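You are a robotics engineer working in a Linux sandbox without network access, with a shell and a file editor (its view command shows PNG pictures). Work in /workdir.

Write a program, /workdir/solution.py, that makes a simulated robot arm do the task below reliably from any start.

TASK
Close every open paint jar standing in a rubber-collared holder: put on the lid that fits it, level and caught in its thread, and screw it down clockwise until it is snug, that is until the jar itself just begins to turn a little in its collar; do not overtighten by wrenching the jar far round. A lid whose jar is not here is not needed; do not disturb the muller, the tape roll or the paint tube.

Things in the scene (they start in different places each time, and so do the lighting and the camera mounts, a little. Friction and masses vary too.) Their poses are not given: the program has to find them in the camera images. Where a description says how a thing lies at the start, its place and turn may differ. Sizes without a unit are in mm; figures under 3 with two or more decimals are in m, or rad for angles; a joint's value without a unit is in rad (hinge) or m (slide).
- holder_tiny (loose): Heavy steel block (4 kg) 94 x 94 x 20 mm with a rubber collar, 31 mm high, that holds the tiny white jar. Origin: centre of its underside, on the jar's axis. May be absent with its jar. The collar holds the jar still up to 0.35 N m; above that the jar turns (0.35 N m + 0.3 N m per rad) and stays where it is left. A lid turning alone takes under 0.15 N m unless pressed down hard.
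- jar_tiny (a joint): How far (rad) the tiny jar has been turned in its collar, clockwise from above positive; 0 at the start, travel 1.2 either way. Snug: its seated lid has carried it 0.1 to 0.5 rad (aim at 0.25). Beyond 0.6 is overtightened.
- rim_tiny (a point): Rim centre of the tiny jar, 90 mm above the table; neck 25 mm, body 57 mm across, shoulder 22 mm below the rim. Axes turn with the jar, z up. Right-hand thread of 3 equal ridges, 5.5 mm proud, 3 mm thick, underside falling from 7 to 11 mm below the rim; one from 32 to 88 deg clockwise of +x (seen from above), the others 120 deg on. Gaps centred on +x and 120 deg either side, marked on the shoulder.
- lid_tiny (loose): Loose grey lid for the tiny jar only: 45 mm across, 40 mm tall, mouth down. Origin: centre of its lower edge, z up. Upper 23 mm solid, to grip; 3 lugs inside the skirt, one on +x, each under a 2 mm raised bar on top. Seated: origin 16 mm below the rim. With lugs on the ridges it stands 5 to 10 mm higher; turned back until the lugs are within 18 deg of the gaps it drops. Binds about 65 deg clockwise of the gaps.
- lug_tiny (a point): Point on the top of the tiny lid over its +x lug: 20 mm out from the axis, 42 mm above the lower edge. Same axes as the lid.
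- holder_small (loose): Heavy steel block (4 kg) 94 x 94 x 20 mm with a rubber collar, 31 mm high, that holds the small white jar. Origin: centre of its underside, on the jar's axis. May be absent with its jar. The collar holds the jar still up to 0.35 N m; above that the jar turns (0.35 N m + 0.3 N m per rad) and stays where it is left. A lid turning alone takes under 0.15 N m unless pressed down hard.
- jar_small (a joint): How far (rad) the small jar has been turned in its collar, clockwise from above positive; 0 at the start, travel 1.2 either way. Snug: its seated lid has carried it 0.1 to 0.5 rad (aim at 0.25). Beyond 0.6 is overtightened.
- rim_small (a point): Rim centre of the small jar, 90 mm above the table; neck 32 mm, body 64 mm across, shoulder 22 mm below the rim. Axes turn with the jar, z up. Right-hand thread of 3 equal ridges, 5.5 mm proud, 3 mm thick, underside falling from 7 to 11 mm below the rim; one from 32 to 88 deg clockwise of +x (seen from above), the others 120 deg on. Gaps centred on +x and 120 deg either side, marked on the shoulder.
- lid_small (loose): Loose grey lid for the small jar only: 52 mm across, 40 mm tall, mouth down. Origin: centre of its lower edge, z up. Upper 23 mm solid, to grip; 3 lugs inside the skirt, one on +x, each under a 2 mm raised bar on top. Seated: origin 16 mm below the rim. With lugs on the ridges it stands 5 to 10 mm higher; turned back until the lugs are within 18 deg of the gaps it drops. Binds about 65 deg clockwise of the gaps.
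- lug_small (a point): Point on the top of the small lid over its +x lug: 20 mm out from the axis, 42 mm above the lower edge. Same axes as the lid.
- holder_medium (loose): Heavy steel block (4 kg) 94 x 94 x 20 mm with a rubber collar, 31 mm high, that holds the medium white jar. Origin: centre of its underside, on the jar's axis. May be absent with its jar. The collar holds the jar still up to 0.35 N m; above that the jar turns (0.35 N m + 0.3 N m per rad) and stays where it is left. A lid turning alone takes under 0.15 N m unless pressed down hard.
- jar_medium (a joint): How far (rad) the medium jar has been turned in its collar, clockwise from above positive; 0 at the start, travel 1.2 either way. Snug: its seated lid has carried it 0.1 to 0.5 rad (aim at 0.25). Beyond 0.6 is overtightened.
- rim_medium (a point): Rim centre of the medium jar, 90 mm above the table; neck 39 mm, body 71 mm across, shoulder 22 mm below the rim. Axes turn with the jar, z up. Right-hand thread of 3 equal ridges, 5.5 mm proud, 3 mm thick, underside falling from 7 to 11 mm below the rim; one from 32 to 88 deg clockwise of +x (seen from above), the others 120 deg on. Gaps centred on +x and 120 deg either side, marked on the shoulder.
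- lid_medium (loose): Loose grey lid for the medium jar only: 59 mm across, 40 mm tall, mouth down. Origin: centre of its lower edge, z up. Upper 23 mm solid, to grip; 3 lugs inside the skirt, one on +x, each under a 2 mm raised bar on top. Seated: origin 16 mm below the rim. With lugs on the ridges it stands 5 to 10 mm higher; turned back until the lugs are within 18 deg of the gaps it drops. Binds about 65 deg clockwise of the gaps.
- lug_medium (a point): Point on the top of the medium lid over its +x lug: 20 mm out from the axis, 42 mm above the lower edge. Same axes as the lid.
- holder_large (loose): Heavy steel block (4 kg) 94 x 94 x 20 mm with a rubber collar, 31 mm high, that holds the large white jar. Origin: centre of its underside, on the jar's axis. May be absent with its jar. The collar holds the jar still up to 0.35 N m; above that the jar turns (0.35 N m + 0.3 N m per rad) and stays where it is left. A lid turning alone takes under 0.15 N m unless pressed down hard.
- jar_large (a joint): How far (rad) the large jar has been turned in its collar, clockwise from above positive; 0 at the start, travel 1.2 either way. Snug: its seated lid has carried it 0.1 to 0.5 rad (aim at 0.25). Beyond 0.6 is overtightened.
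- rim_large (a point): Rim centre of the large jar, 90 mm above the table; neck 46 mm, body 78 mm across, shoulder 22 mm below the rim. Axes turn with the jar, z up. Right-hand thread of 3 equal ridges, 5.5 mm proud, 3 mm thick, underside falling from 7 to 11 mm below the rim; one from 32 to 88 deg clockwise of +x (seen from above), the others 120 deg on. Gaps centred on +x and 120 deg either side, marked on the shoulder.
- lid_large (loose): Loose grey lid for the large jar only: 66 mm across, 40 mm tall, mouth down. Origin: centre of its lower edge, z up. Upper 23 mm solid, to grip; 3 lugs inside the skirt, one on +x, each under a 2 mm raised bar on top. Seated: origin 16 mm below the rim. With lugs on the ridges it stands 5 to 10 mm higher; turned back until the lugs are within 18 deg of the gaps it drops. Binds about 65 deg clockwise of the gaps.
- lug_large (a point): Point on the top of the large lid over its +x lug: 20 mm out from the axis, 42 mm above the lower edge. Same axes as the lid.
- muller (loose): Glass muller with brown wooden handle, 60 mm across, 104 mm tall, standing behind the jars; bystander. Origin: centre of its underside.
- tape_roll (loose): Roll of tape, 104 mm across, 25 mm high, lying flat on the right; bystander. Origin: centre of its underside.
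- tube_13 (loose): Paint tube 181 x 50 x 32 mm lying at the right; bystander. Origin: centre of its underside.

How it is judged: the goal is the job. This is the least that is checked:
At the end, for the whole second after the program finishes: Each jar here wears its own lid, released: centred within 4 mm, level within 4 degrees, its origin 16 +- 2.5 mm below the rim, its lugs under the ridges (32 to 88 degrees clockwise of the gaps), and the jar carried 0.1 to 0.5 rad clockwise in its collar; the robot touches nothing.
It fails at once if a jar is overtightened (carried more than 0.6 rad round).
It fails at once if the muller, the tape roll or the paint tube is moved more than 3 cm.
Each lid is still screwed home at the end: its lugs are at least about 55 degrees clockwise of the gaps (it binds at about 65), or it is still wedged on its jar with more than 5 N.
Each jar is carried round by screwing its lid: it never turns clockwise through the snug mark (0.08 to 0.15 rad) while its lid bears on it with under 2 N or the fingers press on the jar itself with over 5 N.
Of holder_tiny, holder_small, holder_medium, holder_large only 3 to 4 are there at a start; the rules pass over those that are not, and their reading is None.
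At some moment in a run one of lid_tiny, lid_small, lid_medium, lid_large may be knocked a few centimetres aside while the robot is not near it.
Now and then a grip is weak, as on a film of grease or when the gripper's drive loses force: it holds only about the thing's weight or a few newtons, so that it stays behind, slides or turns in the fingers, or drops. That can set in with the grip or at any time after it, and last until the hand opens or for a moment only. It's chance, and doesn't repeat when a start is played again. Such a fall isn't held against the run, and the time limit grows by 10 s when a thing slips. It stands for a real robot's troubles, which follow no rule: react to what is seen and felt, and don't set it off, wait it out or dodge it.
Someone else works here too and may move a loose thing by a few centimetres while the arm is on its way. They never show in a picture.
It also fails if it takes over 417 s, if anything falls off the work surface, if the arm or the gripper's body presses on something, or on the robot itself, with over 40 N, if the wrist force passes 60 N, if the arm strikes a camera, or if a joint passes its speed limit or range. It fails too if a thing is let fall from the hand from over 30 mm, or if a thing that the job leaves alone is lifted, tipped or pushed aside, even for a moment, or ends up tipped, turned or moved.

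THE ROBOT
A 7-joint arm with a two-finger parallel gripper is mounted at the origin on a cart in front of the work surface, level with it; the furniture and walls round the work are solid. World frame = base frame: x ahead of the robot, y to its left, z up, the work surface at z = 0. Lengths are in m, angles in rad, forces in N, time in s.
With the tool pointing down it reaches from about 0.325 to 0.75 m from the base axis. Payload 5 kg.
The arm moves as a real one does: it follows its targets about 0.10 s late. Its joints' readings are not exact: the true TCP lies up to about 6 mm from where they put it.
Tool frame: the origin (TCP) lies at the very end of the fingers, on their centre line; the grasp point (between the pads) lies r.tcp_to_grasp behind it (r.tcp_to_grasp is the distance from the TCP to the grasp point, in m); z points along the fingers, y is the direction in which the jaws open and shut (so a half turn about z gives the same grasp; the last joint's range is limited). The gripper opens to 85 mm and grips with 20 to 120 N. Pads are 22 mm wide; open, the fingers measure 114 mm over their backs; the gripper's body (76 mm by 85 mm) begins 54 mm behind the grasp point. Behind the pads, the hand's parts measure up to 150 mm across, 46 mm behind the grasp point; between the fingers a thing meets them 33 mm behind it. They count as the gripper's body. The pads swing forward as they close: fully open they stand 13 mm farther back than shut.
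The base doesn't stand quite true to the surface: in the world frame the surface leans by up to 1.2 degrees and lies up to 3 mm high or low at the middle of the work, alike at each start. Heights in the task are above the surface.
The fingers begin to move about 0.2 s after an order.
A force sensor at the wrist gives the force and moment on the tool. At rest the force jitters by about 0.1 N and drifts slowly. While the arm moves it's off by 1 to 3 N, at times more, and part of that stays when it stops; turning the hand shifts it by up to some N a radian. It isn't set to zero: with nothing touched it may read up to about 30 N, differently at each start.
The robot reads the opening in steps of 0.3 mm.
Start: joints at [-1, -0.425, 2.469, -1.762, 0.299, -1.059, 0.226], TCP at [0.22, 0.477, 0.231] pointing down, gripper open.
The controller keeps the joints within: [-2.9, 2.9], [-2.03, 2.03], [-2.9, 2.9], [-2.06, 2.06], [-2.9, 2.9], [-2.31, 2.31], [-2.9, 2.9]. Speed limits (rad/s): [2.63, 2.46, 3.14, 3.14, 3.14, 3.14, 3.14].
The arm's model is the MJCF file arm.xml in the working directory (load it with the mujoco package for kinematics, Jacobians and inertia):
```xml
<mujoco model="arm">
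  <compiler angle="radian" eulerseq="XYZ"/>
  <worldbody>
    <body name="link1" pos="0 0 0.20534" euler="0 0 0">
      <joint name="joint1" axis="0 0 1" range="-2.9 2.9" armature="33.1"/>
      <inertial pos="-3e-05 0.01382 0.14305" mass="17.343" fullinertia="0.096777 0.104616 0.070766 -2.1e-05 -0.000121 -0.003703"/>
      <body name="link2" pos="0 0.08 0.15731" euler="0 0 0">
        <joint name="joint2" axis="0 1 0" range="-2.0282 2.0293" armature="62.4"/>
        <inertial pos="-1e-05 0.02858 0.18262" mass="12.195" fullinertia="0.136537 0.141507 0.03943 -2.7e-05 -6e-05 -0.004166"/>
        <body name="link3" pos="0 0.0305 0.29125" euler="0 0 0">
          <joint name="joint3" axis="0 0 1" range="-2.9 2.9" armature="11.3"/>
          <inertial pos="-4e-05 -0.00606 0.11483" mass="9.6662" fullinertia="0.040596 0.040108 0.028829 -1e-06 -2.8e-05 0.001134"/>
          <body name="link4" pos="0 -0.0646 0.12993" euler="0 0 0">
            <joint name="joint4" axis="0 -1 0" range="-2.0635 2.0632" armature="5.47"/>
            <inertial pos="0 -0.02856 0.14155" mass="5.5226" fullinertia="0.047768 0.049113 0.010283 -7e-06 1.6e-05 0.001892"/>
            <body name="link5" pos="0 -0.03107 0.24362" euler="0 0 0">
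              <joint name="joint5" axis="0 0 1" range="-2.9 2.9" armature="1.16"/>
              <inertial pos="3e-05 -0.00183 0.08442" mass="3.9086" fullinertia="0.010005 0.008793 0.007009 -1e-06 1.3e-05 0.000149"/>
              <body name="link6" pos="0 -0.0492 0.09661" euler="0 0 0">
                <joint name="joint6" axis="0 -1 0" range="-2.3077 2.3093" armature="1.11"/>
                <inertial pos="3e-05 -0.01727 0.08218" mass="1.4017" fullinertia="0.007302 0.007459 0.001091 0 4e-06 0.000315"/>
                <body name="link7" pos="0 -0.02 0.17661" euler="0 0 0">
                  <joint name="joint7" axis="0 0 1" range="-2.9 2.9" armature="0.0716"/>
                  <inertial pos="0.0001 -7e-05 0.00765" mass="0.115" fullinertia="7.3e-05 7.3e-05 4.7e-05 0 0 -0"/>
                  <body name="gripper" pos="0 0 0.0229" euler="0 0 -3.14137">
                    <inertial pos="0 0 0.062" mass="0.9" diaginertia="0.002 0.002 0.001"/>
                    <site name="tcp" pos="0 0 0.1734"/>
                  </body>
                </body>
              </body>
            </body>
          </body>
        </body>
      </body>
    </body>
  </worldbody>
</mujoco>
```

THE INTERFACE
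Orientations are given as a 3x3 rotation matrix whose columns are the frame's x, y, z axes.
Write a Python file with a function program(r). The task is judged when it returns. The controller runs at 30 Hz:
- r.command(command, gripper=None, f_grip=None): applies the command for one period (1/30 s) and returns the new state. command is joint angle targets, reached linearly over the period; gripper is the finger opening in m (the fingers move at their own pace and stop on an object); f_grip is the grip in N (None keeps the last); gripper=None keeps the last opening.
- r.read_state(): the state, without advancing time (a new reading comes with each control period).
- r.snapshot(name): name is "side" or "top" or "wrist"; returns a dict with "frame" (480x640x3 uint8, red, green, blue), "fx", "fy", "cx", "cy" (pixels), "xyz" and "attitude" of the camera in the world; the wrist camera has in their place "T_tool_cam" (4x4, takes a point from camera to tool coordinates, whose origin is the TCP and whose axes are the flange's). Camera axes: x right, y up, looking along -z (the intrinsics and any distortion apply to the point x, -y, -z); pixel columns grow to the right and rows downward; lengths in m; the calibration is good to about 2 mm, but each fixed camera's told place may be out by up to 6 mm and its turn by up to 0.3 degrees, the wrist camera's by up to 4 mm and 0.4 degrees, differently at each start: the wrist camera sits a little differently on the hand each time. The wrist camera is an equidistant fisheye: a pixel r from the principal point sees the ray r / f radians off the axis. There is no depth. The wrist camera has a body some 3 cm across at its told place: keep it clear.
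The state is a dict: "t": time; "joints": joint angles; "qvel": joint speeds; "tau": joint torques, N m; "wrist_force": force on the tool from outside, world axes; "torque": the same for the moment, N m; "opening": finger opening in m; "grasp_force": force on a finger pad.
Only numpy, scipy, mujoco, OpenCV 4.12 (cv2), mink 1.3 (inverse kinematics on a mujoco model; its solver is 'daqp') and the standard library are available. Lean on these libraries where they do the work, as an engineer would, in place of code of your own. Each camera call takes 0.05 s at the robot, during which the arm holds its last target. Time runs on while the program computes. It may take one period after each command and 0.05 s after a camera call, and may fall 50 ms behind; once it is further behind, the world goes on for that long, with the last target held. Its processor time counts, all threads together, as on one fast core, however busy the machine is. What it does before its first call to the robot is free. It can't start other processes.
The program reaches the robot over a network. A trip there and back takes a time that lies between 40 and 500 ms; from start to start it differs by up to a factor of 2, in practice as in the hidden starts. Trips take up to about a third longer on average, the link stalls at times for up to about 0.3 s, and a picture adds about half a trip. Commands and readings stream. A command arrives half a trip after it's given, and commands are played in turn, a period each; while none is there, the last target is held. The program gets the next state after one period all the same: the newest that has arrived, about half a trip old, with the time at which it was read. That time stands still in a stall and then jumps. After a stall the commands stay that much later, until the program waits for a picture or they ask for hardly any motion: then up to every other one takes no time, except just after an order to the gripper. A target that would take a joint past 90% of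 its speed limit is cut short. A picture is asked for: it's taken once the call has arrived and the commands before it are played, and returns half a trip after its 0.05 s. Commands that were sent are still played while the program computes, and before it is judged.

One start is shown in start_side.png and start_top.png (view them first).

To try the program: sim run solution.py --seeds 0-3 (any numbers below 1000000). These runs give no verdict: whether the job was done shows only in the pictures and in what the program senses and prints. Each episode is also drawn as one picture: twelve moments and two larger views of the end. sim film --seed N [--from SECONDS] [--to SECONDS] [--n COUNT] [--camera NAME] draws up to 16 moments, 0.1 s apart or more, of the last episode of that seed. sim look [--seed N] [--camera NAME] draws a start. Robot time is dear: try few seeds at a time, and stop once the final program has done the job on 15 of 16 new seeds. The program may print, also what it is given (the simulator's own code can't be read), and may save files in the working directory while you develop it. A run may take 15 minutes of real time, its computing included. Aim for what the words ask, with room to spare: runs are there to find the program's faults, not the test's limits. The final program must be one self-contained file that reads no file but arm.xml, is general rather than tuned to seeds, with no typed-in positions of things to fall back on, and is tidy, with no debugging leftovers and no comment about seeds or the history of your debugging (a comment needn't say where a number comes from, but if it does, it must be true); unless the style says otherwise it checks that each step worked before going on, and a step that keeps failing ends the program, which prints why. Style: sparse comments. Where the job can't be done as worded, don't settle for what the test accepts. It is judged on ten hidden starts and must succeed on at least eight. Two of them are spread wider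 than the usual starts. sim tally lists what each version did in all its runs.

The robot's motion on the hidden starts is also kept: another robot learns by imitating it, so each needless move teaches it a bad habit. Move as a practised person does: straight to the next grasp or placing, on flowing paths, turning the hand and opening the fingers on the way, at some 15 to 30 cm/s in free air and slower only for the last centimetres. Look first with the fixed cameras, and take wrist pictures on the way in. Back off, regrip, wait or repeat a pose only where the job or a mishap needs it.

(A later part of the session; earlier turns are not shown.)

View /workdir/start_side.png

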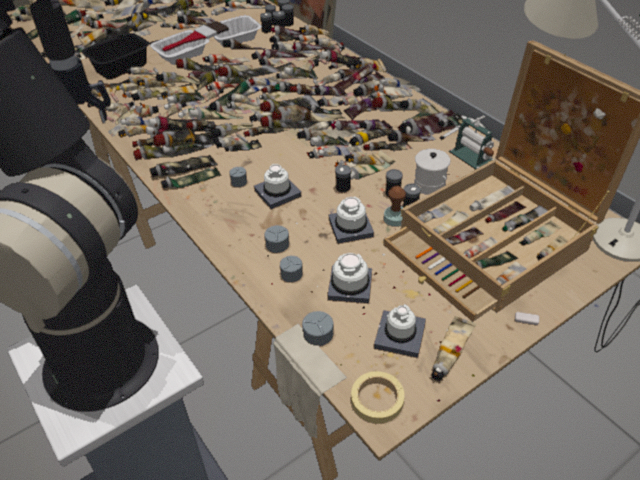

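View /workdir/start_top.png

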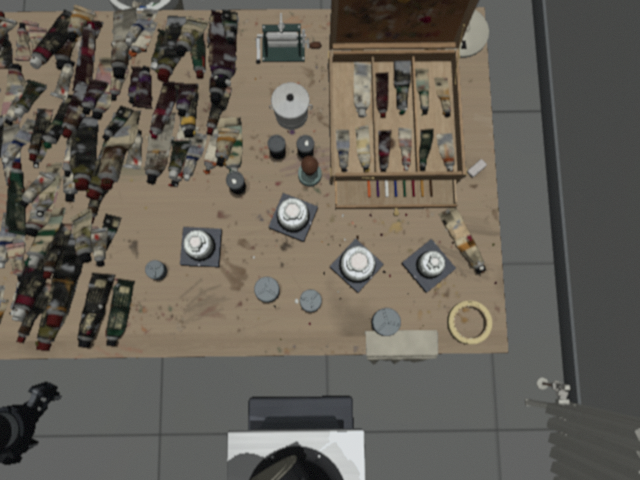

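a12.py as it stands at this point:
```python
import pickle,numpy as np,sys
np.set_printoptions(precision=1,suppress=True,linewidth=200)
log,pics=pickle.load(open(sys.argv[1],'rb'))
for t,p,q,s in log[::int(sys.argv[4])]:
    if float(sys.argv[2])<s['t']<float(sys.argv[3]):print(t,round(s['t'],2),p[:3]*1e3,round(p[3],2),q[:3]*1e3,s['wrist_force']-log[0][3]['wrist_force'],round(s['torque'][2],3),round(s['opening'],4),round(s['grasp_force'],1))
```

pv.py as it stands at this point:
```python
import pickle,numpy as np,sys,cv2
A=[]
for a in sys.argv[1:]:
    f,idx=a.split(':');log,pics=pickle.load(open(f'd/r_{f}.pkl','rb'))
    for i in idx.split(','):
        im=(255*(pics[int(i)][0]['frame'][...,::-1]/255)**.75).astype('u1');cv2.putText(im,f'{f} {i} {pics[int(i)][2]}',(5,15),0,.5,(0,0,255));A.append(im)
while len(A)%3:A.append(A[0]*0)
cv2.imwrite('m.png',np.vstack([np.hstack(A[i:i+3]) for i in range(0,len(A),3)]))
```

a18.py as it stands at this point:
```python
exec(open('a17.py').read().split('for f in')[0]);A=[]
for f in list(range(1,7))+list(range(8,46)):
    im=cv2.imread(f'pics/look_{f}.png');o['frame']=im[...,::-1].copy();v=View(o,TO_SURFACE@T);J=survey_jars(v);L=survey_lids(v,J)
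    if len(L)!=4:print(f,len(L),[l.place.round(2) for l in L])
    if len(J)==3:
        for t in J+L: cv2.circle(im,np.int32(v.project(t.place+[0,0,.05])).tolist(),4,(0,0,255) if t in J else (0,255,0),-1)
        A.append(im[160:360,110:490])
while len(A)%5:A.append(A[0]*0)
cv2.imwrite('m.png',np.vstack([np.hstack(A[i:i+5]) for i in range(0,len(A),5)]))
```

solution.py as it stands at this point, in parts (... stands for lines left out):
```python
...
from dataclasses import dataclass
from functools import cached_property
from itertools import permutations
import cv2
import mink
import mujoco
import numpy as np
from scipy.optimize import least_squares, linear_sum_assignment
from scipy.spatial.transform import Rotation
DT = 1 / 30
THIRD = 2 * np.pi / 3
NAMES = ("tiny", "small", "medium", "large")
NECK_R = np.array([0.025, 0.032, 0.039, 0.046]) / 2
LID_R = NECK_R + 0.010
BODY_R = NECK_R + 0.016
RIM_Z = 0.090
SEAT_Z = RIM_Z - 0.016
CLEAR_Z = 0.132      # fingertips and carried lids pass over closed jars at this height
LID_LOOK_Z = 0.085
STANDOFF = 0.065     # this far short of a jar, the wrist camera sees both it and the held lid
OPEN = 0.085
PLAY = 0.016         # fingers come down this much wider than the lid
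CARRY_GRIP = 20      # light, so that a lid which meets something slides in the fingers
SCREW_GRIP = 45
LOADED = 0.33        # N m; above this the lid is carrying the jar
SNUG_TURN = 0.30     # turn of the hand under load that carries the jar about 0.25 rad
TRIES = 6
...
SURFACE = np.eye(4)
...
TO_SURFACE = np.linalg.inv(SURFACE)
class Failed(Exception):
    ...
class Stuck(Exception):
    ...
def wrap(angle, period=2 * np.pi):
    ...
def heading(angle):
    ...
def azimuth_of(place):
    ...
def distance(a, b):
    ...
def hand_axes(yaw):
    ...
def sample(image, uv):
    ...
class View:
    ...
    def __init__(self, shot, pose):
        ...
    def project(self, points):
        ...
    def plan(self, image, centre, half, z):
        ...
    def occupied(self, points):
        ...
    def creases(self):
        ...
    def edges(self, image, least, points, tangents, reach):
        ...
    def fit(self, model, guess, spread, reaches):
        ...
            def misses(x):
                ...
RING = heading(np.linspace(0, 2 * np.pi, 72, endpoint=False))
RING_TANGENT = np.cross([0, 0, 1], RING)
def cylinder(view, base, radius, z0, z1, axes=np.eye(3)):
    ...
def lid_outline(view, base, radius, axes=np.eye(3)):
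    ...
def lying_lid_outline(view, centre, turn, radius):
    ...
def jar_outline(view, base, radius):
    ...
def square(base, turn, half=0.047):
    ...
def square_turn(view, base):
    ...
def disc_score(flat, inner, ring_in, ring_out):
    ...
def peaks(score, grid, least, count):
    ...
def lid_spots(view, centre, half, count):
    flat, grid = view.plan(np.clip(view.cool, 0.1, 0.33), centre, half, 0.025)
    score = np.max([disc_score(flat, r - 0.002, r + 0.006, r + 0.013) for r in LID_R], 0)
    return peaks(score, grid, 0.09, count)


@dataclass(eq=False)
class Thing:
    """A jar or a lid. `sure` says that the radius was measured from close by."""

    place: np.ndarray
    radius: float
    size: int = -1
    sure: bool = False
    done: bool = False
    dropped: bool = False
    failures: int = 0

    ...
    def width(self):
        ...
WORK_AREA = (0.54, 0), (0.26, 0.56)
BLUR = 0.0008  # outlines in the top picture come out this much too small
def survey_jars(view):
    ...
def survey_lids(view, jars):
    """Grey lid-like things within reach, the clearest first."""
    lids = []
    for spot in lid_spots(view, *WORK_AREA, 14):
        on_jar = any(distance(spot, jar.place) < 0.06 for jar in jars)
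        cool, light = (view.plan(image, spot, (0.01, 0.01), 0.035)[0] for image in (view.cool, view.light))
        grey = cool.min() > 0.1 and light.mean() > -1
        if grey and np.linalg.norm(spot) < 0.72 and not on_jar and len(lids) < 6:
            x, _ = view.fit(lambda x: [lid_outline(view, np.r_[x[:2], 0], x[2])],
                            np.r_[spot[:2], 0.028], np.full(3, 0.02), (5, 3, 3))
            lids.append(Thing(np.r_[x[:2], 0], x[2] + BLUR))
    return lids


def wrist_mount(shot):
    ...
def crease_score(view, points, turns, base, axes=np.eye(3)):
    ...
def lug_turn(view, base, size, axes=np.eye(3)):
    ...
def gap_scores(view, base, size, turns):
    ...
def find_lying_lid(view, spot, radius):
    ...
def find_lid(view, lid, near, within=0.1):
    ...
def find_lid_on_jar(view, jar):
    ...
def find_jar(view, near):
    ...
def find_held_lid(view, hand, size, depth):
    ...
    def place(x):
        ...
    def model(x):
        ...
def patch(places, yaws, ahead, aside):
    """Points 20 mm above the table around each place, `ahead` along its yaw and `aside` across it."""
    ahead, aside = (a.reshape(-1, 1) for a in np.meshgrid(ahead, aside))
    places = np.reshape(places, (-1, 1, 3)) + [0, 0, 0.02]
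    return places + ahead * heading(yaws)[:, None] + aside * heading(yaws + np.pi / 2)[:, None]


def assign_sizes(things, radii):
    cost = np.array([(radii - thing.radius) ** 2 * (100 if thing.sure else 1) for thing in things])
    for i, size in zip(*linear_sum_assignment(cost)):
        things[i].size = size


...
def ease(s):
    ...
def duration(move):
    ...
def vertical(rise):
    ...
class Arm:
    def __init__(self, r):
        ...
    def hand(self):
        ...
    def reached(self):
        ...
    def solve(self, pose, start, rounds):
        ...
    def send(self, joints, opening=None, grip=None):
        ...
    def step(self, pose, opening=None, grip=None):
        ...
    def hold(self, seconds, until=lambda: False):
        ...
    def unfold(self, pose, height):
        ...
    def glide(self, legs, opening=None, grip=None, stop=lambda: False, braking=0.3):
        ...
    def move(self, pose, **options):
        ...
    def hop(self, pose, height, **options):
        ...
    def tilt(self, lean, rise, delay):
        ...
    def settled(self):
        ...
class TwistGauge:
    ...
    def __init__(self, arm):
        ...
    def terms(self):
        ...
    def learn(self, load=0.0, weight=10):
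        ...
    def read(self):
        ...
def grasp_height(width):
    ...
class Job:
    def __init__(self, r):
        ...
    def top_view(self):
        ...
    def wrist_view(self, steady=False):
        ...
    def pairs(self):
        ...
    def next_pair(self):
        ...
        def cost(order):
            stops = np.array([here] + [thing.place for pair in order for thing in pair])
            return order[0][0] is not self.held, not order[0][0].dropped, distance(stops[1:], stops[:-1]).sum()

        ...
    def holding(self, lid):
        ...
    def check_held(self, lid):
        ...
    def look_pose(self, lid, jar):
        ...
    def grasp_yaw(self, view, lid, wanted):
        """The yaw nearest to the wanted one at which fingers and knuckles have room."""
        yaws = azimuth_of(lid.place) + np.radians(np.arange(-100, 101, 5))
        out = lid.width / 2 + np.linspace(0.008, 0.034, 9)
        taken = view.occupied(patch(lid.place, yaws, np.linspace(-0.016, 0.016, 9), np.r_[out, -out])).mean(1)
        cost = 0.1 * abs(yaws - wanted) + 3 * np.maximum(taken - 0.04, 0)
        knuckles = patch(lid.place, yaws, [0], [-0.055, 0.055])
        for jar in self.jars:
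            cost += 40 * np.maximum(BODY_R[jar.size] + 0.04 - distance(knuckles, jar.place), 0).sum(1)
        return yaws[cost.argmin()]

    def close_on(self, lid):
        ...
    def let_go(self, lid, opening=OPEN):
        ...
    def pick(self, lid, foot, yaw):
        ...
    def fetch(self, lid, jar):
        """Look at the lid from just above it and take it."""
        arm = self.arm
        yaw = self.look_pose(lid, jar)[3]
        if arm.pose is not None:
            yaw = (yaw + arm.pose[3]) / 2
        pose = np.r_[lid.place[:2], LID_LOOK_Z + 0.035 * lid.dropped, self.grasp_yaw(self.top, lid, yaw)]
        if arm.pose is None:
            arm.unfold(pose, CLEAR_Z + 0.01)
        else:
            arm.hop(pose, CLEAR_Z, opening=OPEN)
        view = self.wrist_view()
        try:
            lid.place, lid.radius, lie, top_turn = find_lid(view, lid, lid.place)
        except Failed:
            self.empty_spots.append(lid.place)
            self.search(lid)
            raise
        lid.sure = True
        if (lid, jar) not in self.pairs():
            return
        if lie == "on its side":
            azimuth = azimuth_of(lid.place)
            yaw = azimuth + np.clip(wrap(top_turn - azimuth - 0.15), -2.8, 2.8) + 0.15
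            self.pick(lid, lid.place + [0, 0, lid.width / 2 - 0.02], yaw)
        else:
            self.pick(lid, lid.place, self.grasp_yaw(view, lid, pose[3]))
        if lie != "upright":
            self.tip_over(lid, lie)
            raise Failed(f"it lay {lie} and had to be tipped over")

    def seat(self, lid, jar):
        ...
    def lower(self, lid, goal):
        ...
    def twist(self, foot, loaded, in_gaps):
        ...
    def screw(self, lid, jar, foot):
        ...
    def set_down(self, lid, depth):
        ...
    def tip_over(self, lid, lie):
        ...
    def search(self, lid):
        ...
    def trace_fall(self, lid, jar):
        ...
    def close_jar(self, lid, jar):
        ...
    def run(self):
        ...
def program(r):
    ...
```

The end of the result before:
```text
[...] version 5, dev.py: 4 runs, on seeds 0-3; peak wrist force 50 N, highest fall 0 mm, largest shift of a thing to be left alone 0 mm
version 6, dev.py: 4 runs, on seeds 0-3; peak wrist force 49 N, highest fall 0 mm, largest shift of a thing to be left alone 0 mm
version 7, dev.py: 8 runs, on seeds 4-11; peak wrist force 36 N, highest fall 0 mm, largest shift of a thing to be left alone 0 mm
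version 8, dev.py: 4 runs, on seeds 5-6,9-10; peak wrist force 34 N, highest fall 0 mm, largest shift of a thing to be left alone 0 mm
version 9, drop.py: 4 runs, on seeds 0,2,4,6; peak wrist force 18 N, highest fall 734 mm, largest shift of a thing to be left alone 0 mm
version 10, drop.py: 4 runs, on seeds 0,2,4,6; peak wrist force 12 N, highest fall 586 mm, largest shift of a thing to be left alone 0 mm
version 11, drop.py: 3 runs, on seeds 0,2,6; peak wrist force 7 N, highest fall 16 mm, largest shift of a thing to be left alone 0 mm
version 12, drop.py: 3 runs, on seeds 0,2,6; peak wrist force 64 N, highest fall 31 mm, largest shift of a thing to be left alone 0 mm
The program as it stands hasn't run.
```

```bash
cd /workdir && python a12.py d/r_22147433.pkl 55 60 3; python -c "
import pickle
log,pics=pickle.load(open('d/r_22147433.pkl','rb'))
print([(i,p[2],p[3]) for i,p in enumerate(pics)])"; python pv.py 22147433:6,7,8,9,10,11
```

View /workdir/m.png

```text
fetch 55.03 [494.4 -49.  121.7] -0.54 [490.4 -43.5 129.9] [ 0.  -1.  -0.1] -0.022 0.0851 0.0
fetch 55.12 [494.4 -49.  120.4] -0.54 [492.6 -46.5 129.2] [ 0.5 -1.6 -0. ] -0.012 0.0851 0.0
fetch 55.22 [494.4 -49.  120. ] -0.54 [494.1 -47.8 127.7] [ 0.7 -1.1 -0.4] -0.007 0.0851 0.0
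fetch 55.32 [494.4 -49.  120. ] -0.54 [495.  -48.1 125.3] [ 0.4 -1.2  0. ] -0.006 0.0851 0.0
fetch 55.34 [494.4 -49.  120. ] -0.54 [494.9 -48.1 124.6] [ 0.6 -1.4  0.2] -0.011 0.0851 0.0
pick 56.06 [494.4 -49.  120. ] -0.53 [494.5 -49.  120.1] [ 0.2 -1.1 -0.1] -0.012 0.0851 0.0
pick 56.22 [494.3 -49.  120. ] -0.53 [494.5 -49.  120.1] [ 0.1 -1.1 -0.1] -0.008 0.0851 0.0
pick 56.32 [494.2 -49.1 120. ] -0.5 [494.5 -49.  120.1] [ 0.1 -1.2 -0.1] -0.007 0.0851 0.0
pick 56.44 [493.9 -49.3 120. ] -0.47 [494.3 -49.1 119.9] [ 0.2 -1.3 -0. ] -0.015 0.0851 0.0
pick 56.51 [493.4 -49.5 120. ] -0.41 [494.2 -48.9 119.8] [ 0.5 -1.5 -0. ] -0.017 0.0837 0.0
pick 56.64 [492.8 -49.8 120. ] -0.33 [494.2 -48.9 119.9] [ 0.6 -0.7  0.2] -0.013 0.0659 0.0
pick 56.74 [492.  -50.2 120. ] -0.23 [494.1 -49.1 119.9] [ 0.8 -1.4  0.3] -0.011 0.0609 0.0
pick 56.83 [491.1 -50.7 120. ] -0.1 [493.8 -49.2 119.9] [ 0.  -1.6  0.4] -0.014 0.0609 0.0
pick 56.94 [490.  -51.3 120. ] 0.05 [493.2 -49.5 119.9] [ 0.1 -0.6  0.3] -0.021 0.0609 0.0
pick 57.03 [488.7 -51.9 120. ] 0.21 [492.7 -49.8 119.9] [-0.8  0.1  0.5] -0.017 0.0609 0.0
pick 57.11 [487.3 -52.6 120. ] 0.39 [492.1 -50.1 119.9] [-0.2 -0.4 -0. ] -0.022 0.0609 0.0
pick 57.24 [485.8 -53.4 120. ] 0.59 [491.  -50.8 120.1] [-0.1 -0.1 -0.5] -0.02 0.0609 0.0
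pick 57.34 [484.2 -54.2 120. ] 0.79 [489.8 -51.3 120. ] [ 0.7 -0.9  0. ] -0.031 0.0609 0.0
pick 57.43 [482.6 -55.  120. ] 1.0 [488.7 -51.9 120. ] [0.8 0.4 0.2] -0.034 0.0609 0.0
pick 57.53 [481.  -55.9 120. ] 1.22 [487.3 -52.6 120.1] [0.1 0.3 0.6] -0.041 0.0609 0.0
pick 57.63 [479.3 -56.7 120. ] 1.43 [485.9 -53.5 120.2] [-1.   1.2 -0.8] -0.043 0.0609 0.0
pick 57.74 [477.8 -57.5 120. ] 1.64 [484.2 -54.4 120.3] [-1.5  1.   0.3] -0.04 0.0609 0.0
pick 57.83 [476.2 -58.3 120. ] 1.84 [482.7 -55.2 120.3] [-1.7  1.1  0.6] -0.046 0.0609 0.0
pick 57.93 [474.8 -59.  120. ] 2.02 [481.1 -56.1 120.3] [-0.9  2.1 -0.2] -0.049 0.0609 0.0
pick 58.02 [473.5 -59.7 120. ] 2.19 [479.7 -56.9 120.3] [-1.4  2.4  0.4] -0.043 0.0609 0.0
pick 58.09 [472.4 -60.3 120. ] 2.35 [478.6 -57.5 120.4] [-2.   1.2  0.4] -0.041 0.0609 0.0
pick 58.17 [471.4 -60.8 120. ] 2.48 [477.4 -58.1 120.4] [-3.   0.6  0.8] -0.032 0.0609 0.0
pick 58.31 [470.5 -61.2 120. ] 2.58 [475.6 -59.1 120.4] [-3.2  1.1  0.5] -0.036 0.0609 0.0
pick 58.43 [469.9 -61.5 118.7] 2.67 [474.2 -59.8 120.4] [-2.7  1.   0.3] -0.026 0.0609 0.0
pick 58.51 [469.4 -61.8 113.6] 2.74 [473.3 -60.7 120.4] [-4.3  0.1  0.3] -0.022 0.0609 0.0
pick 58.59 [469.  -62.  103.3] 2.78 [472.3 -61.6 120.5] [-4.3  0.5  0.5] -0.03 0.0609 0.0
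pick 58.74 [468.8 -62.1  88.6] 2.8 [470.3 -62.2 120.5] [-4.  -0.1  0. ] -0.026 0.0609 0.0
pick 58.83 [468.8 -62.1  71. ] 2.82 [470.1 -62.5 120.1] [-3.2  0.4  0.7] -0.016 0.0609 0.0
pick 58.91 [468.7 -62.1  52.7] 2.82 [470.3 -62.8 117.8] [-2.9  0.1  1. ] -0.023 0.0609 0.0
pick 59.03 [468.7 -62.1  36.1] 2.82 [471.7 -63.  108.3] [-3.5 -0.4  0.9] -0.012 0.0609 0.0
pick 59.13 [468.7 -62.1  23.2] 2.82 [471.7 -63.   94.3] [-3.1 -1.   0.9] -0.017 0.0609 0.0
pick 59.24 [468.7 -62.1  15.3] 2.82 [471.  -62.8  74.7] [-3.8  0.2  0.3] -0.016 0.0609 0.0
pick 59.29 [468.7 -62.1  12.1] 2.82 [470.5 -62.7  65. ] [-3.4  0.4 -0.6] -0.012 0.0609 0.0
[(0, 0.3, ''), (1, 0.8, ''), (2, 4.3, 'fetch'), (3, 9.9, 'seat'), (4, 13.6, 'trace_fall'), (5, 22.0, 'fetch'), (6, 27.6, 'seat'), (7, 37.7, 'fetch'), (8, 43.2, 'seat'), (9, 46.6, 'trace_fall'), (10, 51.8, 'search'), (11, 55.9, 'fetch')]
```

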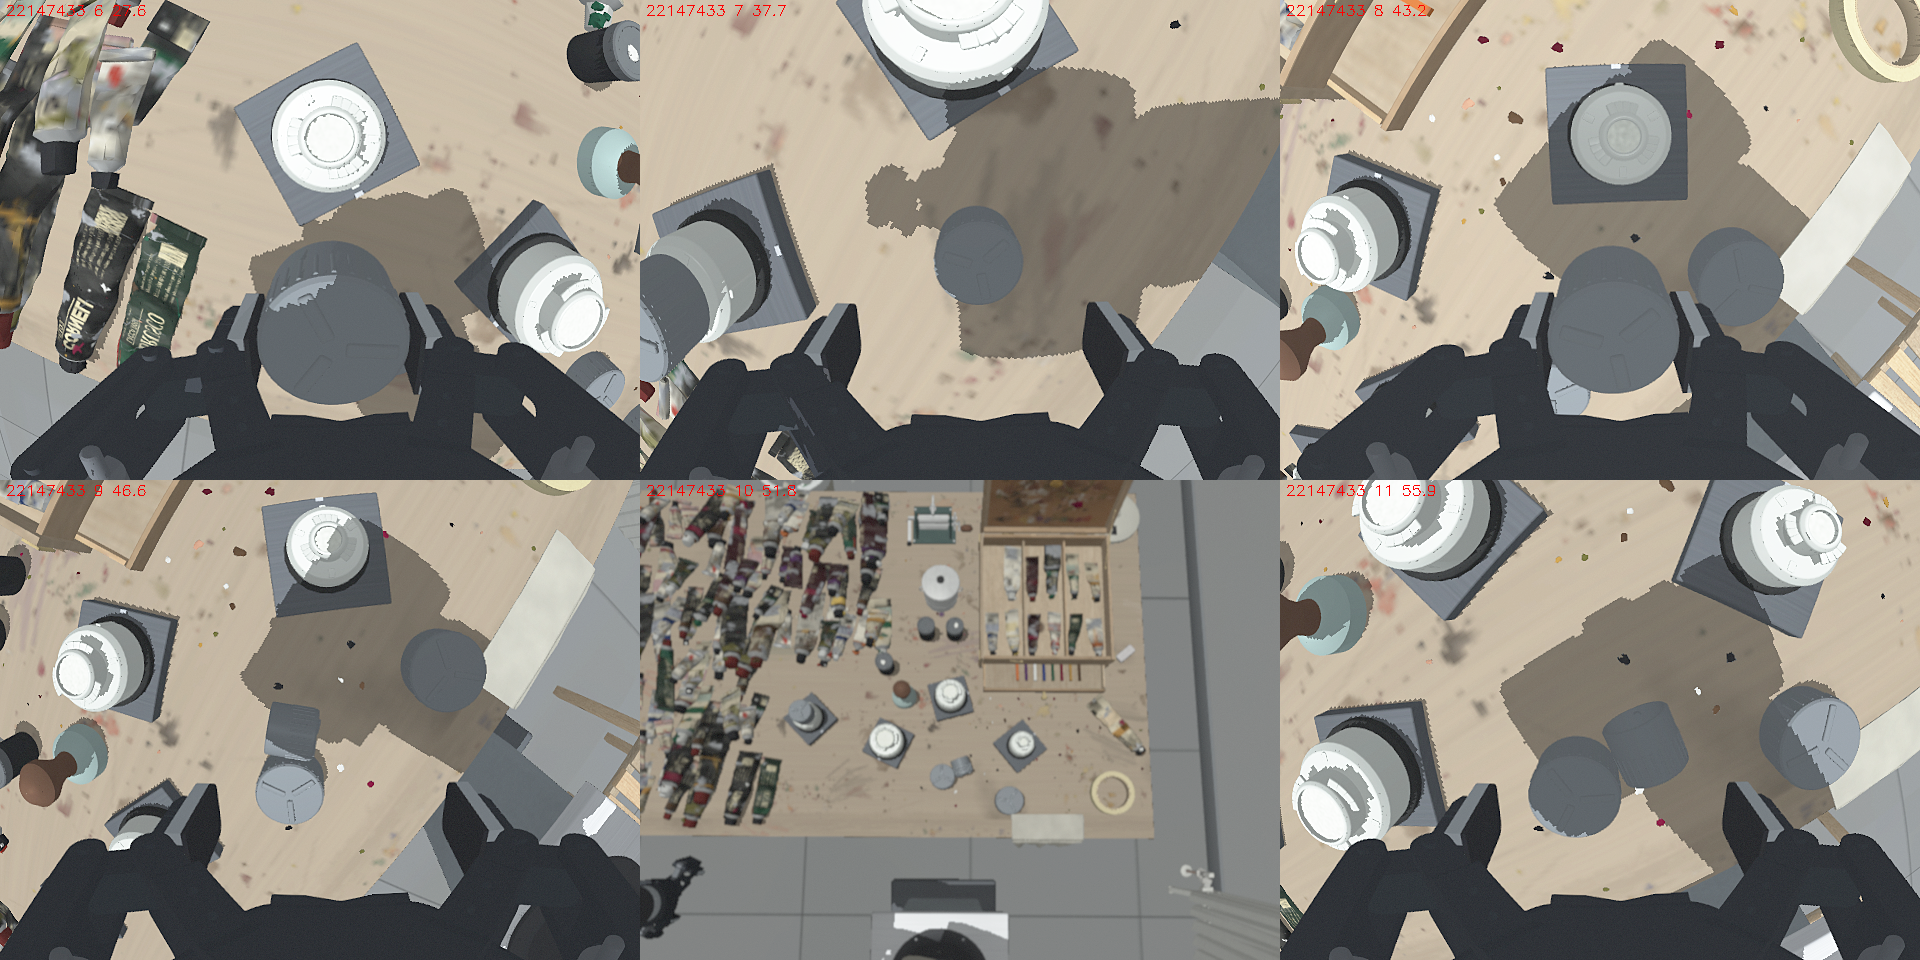

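```bash
cd /workdir && python - <<'E'
s=open('solution.py').read()
def rep(a,b):
    global s
    assert s.count(a)==1,a
    s=s.replace(a,b)
rep("light.mean() > -1\n","light.mean() > -0.65\n")
rep('''def assign_sizes(''','''def crowding(view, lid, yaws):
    """For each yaw, the share of the ground under the open fingers that is not bare."""
    out = lid.width / 2 + np.linspace(0.008, 0.034, 9)
    return view.occupied(patch(lid.place, yaws, np.linspace(-0.016, 0.016, 9), np.r_[out, -out])).mean(1)


def assign_sizes(''')
rep('''        out = lid.width / 2 + np.linspace(0.008, 0.034, 9)
        taken = view.occupied(patch(lid.place, yaws, np.linspace(-0.016, 0.016, 9), np.r_[out, -out])).mean(1)
        cost = 0.1 * abs(yaws - wanted) + 3 * np.maximum(taken - 0.04, 0)
''','''        cost = 0.1 * abs(yaws - wanted) + 3 * np.maximum(crowding(view, lid, yaws) - 0.04, 0)
''')
rep('''            self.pick(lid, lid.place + [0, 0, lid.width / 2 - 0.02], yaw)
''','''            lid.blocked = crowding(view, lid, np.array([yaw]))[0] > 0.15
            if lid.blocked:
                raise Failed("it lies with no room for the fingers")
            self.pick(lid, lid.place + [0, 0, lid.width / 2 - 0.02], yaw)
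''')
rep('''    dropped: bool = False
''','''    dropped: bool = False
    blocked: bool = False
''')
rep('''            return order[0][0] is not self.held, not order[0][0].dropped, distance(stops[1:], stops[:-1]).sum()
''','''            first = order[0][0]
            return first is not self.held, first.blocked, not first.dropped, distance(stops[1:], stops[:-1]).sum()
''')
open('solution.py','w').write(s)
E
cat > a19.py <<'E'
from solution import *
import pickle,glob
for f in sorted(glob.glob('d/r_*.pkl')):
    log,pics=pickle.load(open(f,'rb'))
    if not any(p[3] in('trace_fall',) for p in pics): continue
    for i,(shot,pose,t,tag) in enumerate(pics):
        if tag!='fetch':continue
        v=View(shot,pose)
        P=min(log,key=lambda l:abs(l[3]['t']-t+.3))[1]
        if P[2]<.1: continue
        for size in range(4):
            lid=Thing(np.r_[P[:2],0],.02,size,True,dropped=True)
            try:
                pl,r,lie,turn=find_lid(v,lid,lid.place)
            except Failed: continue
            if distance(pl,lid.place)<.04:
                lid.place=pl;print(f,i,size,lie,crowding(v,lid,np.array([turn])).round(2))
E
python a19.py; python a18.py
```

```text
d/r_22112051.pkl 4 1 on its side [0.]
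d/r_22112051.pkl 5 1 upright [0.]
d/r_22112223.pkl 5 1 on its side [0.]
d/r_22112223.pkl 6 1 upright [0.01]
d/r_22112273.pkl 4 2 on its side [0.]
d/r_22112273.pkl 5 2 upright [0.04]
d/r_22147433.pkl 5 1 upright [0.]
d/r_22147433.pkl 11 0 on its side [0.51]
d/r_22157113.pkl 5 2 upright [0.]
d/r_22157113.pkl 10 0 on its side [0.]
d/r_22157113.pkl 11 0 upright [0.]
d/r_22160574.pkl 5 1 upright [0.]
d/r_22160574.pkl 10 3 inverted [0.11]
d/r_22160574.pkl 11 3 on its side [0.]
d/r_22160574.pkl 12 3 upright [0.03]
```

```bash
cd /workdir && cat solution.py devtail.py > dev.py; sim run dev.py --seeds 17,21,25,40 2>&1 | tail -120
```

```text
seed 17: ran (55.01 s, 0.43 s of it while the program computed)
  peaks (forces smoothed over 0.04 s; joint_speed as a share of its limit): {'wrist_N': 11.05, 'joint_speed': 0.67}; upsets: ['lid_medium knocked at 49.3 s']
  printed:
    0.8 survey_jars [56.8 69.1 76.7] 1.0
    8.8 find_held_lid tiny [-1.   0.1  0.2] pitch -0.000 0.88
    14.6 twist 0.27 bind 68 end 85 tq 0.426 Fz -4..14 Fxy 5 drop 0.7
    tiny jar: closed at 0.44 N m
    22.3 find_held_lid large [-0.9  0.2  0.6] pitch -0.000 0.67
    28.1 twist 0.28 bind 65 end 81 tq 0.433 Fz -1..10 Fxy 5 drop 1.4
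    large jar: closed at 0.43 N m
    38.1 find_held_lid medium [-1.5  0.1  0.5] pitch -0.000 0.67
    43.9 twist 0.27 bind 67 end 82 tq 0.429 Fz -0..12 Fxy 5 drop 1.0
    medium jar: closed at 0.44 N m
    done at 45.4
    TOUR medium holder moved [-0.1 -0.5] lid off [1. 0.] bars 7.3 lug 81 -> jar 0.26
    TOUR tiny holder moved [-0.3 -0.9] lid off [0. 0.] bars 5.9 lug 83 -> jar 0.29
    TOUR large holder moved [-0.2 -0.5] lid off [0. 0.] bars 8.5 lug 80 -> jar 0.24
    weak []
    peaks []
    d/r_22185420.pkl pics 11
seed 21: ran (70.31 s, 0.8 s of it while the program computed)
  peaks (forces smoothed over 0.04 s; joint_speed as a share of its limit): {'wrist_N': 11.06, 'joint_speed': 0.61}; upsets: ['lid_tiny knocked at 50.8 s']
  printed:
    0.6 survey_jars [56.4 59.7 69.4 77.7] 1.0
    9.4 find_held_lid medium [-0.4  0.   0.5] pitch 0.000 0.76
    15.1 twist 0.27 bind 65 end 82 tq 0.420 Fz -1..9 Fxy 4 drop 1.4
    medium jar: closed at 0.42 N m
    24.3 find_held_lid large [ 0.7 -0.   0.7] pitch 0.000 0.71
    29.7 twist 0.26 bind 62 end 79 tq 0.424 Fz -1..9 Fxy 5 drop 1.4
    large jar: closed at 0.42 N m
    37.9 find_held_lid tiny [-0.5  0.1  0.3] pitch -0.000 0.83
    43.4 twist 0.27 bind 66 end 82 tq 0.414 Fz -2..13 Fxy 5 drop 0.7
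    tiny jar: closed at 0.42 N m
    52.5 find_held_lid small [-0.8  0.   0.7] pitch -0.000 0.67
    58.1 twist 0.27 bind 64 end 80 tq 0.416 Fz -3..12 Fxy 7 drop 0.8
    small jar: closed at 0.42 N m
    done at 59.7
    TOUR small holder moved [ 0.7 -1.3] lid off [0. 1.] bars 7.5 lug 80 -> jar 0.25
    TOUR medium holder moved [0.4 1. ] lid off [0. 0.] bars 7.3 lug 80 -> jar 0.25
    TOUR tiny holder moved [ 0.  -0.3] lid off [0. 0.] bars 7.1 lug 81 -> jar 0.26
    TOUR large holder moved [-0.2 -1.1] lid off [0. 0.] bars 7.0 lug 79 -> jar 0.22
    weak []
    peaks []
    d/r_22188302.pkl pics 14
seed 25: ran (75.03 s, 0.67 s of it while the program computed)
  peaks (forces smoothed over 0.04 s; joint_speed as a share of its limit): {'wrist_N': 10.04, 'joint_speed': 0.63}
  printed:
    0.9 survey_jars [58.9 66.1 72.  78.2] 0.25
    10.5 find_held_lid large [ 0.  -0.   3.8] pitch -0.000 0.65
    16.0 twist 0.26 bind 63 end 80 tq 0.428 Fz -2..10 Fxy 5 drop 1.5
    large jar: closed at 0.43 N m
    25.2 find_held_lid small [-1.3 -0.1  0.3] pitch 0.000 0.86
    31.0 twist 0.26 bind 66 end 82 tq 0.410 Fz -1..12 Fxy 5 drop 0.9
    small jar: closed at 0.41 N m
    40.4 find_held_lid medium [-1.3 -0.1 -0. ] pitch -0.000 0.71
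    46.7 twist 0.27 bind 64 end 80 tq 0.415 Fz -3..10 Fxy 5 drop 1.3
    medium jar: closed at 0.41 N m
    55.0 find_held_lid tiny [-0.1 -0.   0.5] pitch -0.000 0.78
    60.8 twist 0.26 bind 67 end 83 tq 0.402 Fz -2..9 Fxy 8 drop 1.6
    tiny jar: closed at 0.41 N m
    done at 62.5
    TOUR small holder moved [0.2 0. ] lid off [0. 0.] bars 6.5 lug 80 -> jar 0.25
    TOUR tiny holder moved [-0.  -0.1] lid off [0. 1.] bars 5.1 lug 81 -> jar 0.26
    TOUR medium holder moved [-0.2  0.2] lid off [1. 0.] bars 5.3 lug 79 -> jar 0.23
    TOUR large holder moved [-0.2  0.6] lid off [1. 0.] bars 5.6 lug 80 -> jar 0.24
    weak ['36.6:7']
    peaks []
    d/r_22188982.pkl pics 14
seed 40: ran (56.11 s, 0.54 s of it while the program computed)
  peaks (forces smoothed over 0.04 s; joint_speed as a share of its limit): {'wrist_N': 13.42, 'joint_speed': 0.63}; upsets: ['lid_medium knocked at 20.8 s']
  printed:
    0.9 survey_jars [56.6 63.5 77. ] 1.0
    8.7 find_held_lid small [-3.2 -0.1  0.4] pitch 0.000 0.64
    14.9 twist 0.26 bind 75 end 91 tq 0.414 Fz -3..7 Fxy 5 drop 3.1
    small jar: closed at 0.42 N m
    24.5 find_held_lid large [-0.7 -0.   0.5] pitch 0.000 0.58
    30.4 twist 0.26 bind 63 end 79 tq 0.415 Fz -5..14 Fxy 5 drop 0.4
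    large jar: closed at 0.42 N m
    39.4 find_held_lid tiny [-0.6 -0.1  0.5] pitch 0.000 0.86
    45.5 twist 0.27 bind 68 end 85 tq 0.414 Fz -5..8 Fxy 5 drop 1.2
    tiny jar: closed at 0.42 N m
    done at 47.2
    TOUR large holder moved [-0.4  0.1] lid off [0. 0.] bars 8.0 lug 80 -> jar 0.24
    TOUR tiny holder moved [-0.2 -0.6] lid off [0. 0.] bars 5.8 lug 83 -> jar 0.30
    TOUR small holder moved [-0.9 -1. ] lid off [1. 1.] bars 3.9 lug 82 -> jar 0.28
    weak []
    peaks []
    d/r_22187537.pkl pics 11
seed 17 drawn, picture: /workdir/pics/film_46_17.png
seed 21 drawn, picture: /workdir/pics/film_46_21.png
seed 25 drawn, picture: /workdir/pics/film_46_25.png
seed 40 drawn, picture: /workdir/pics/film_46_40.png
4 run
```

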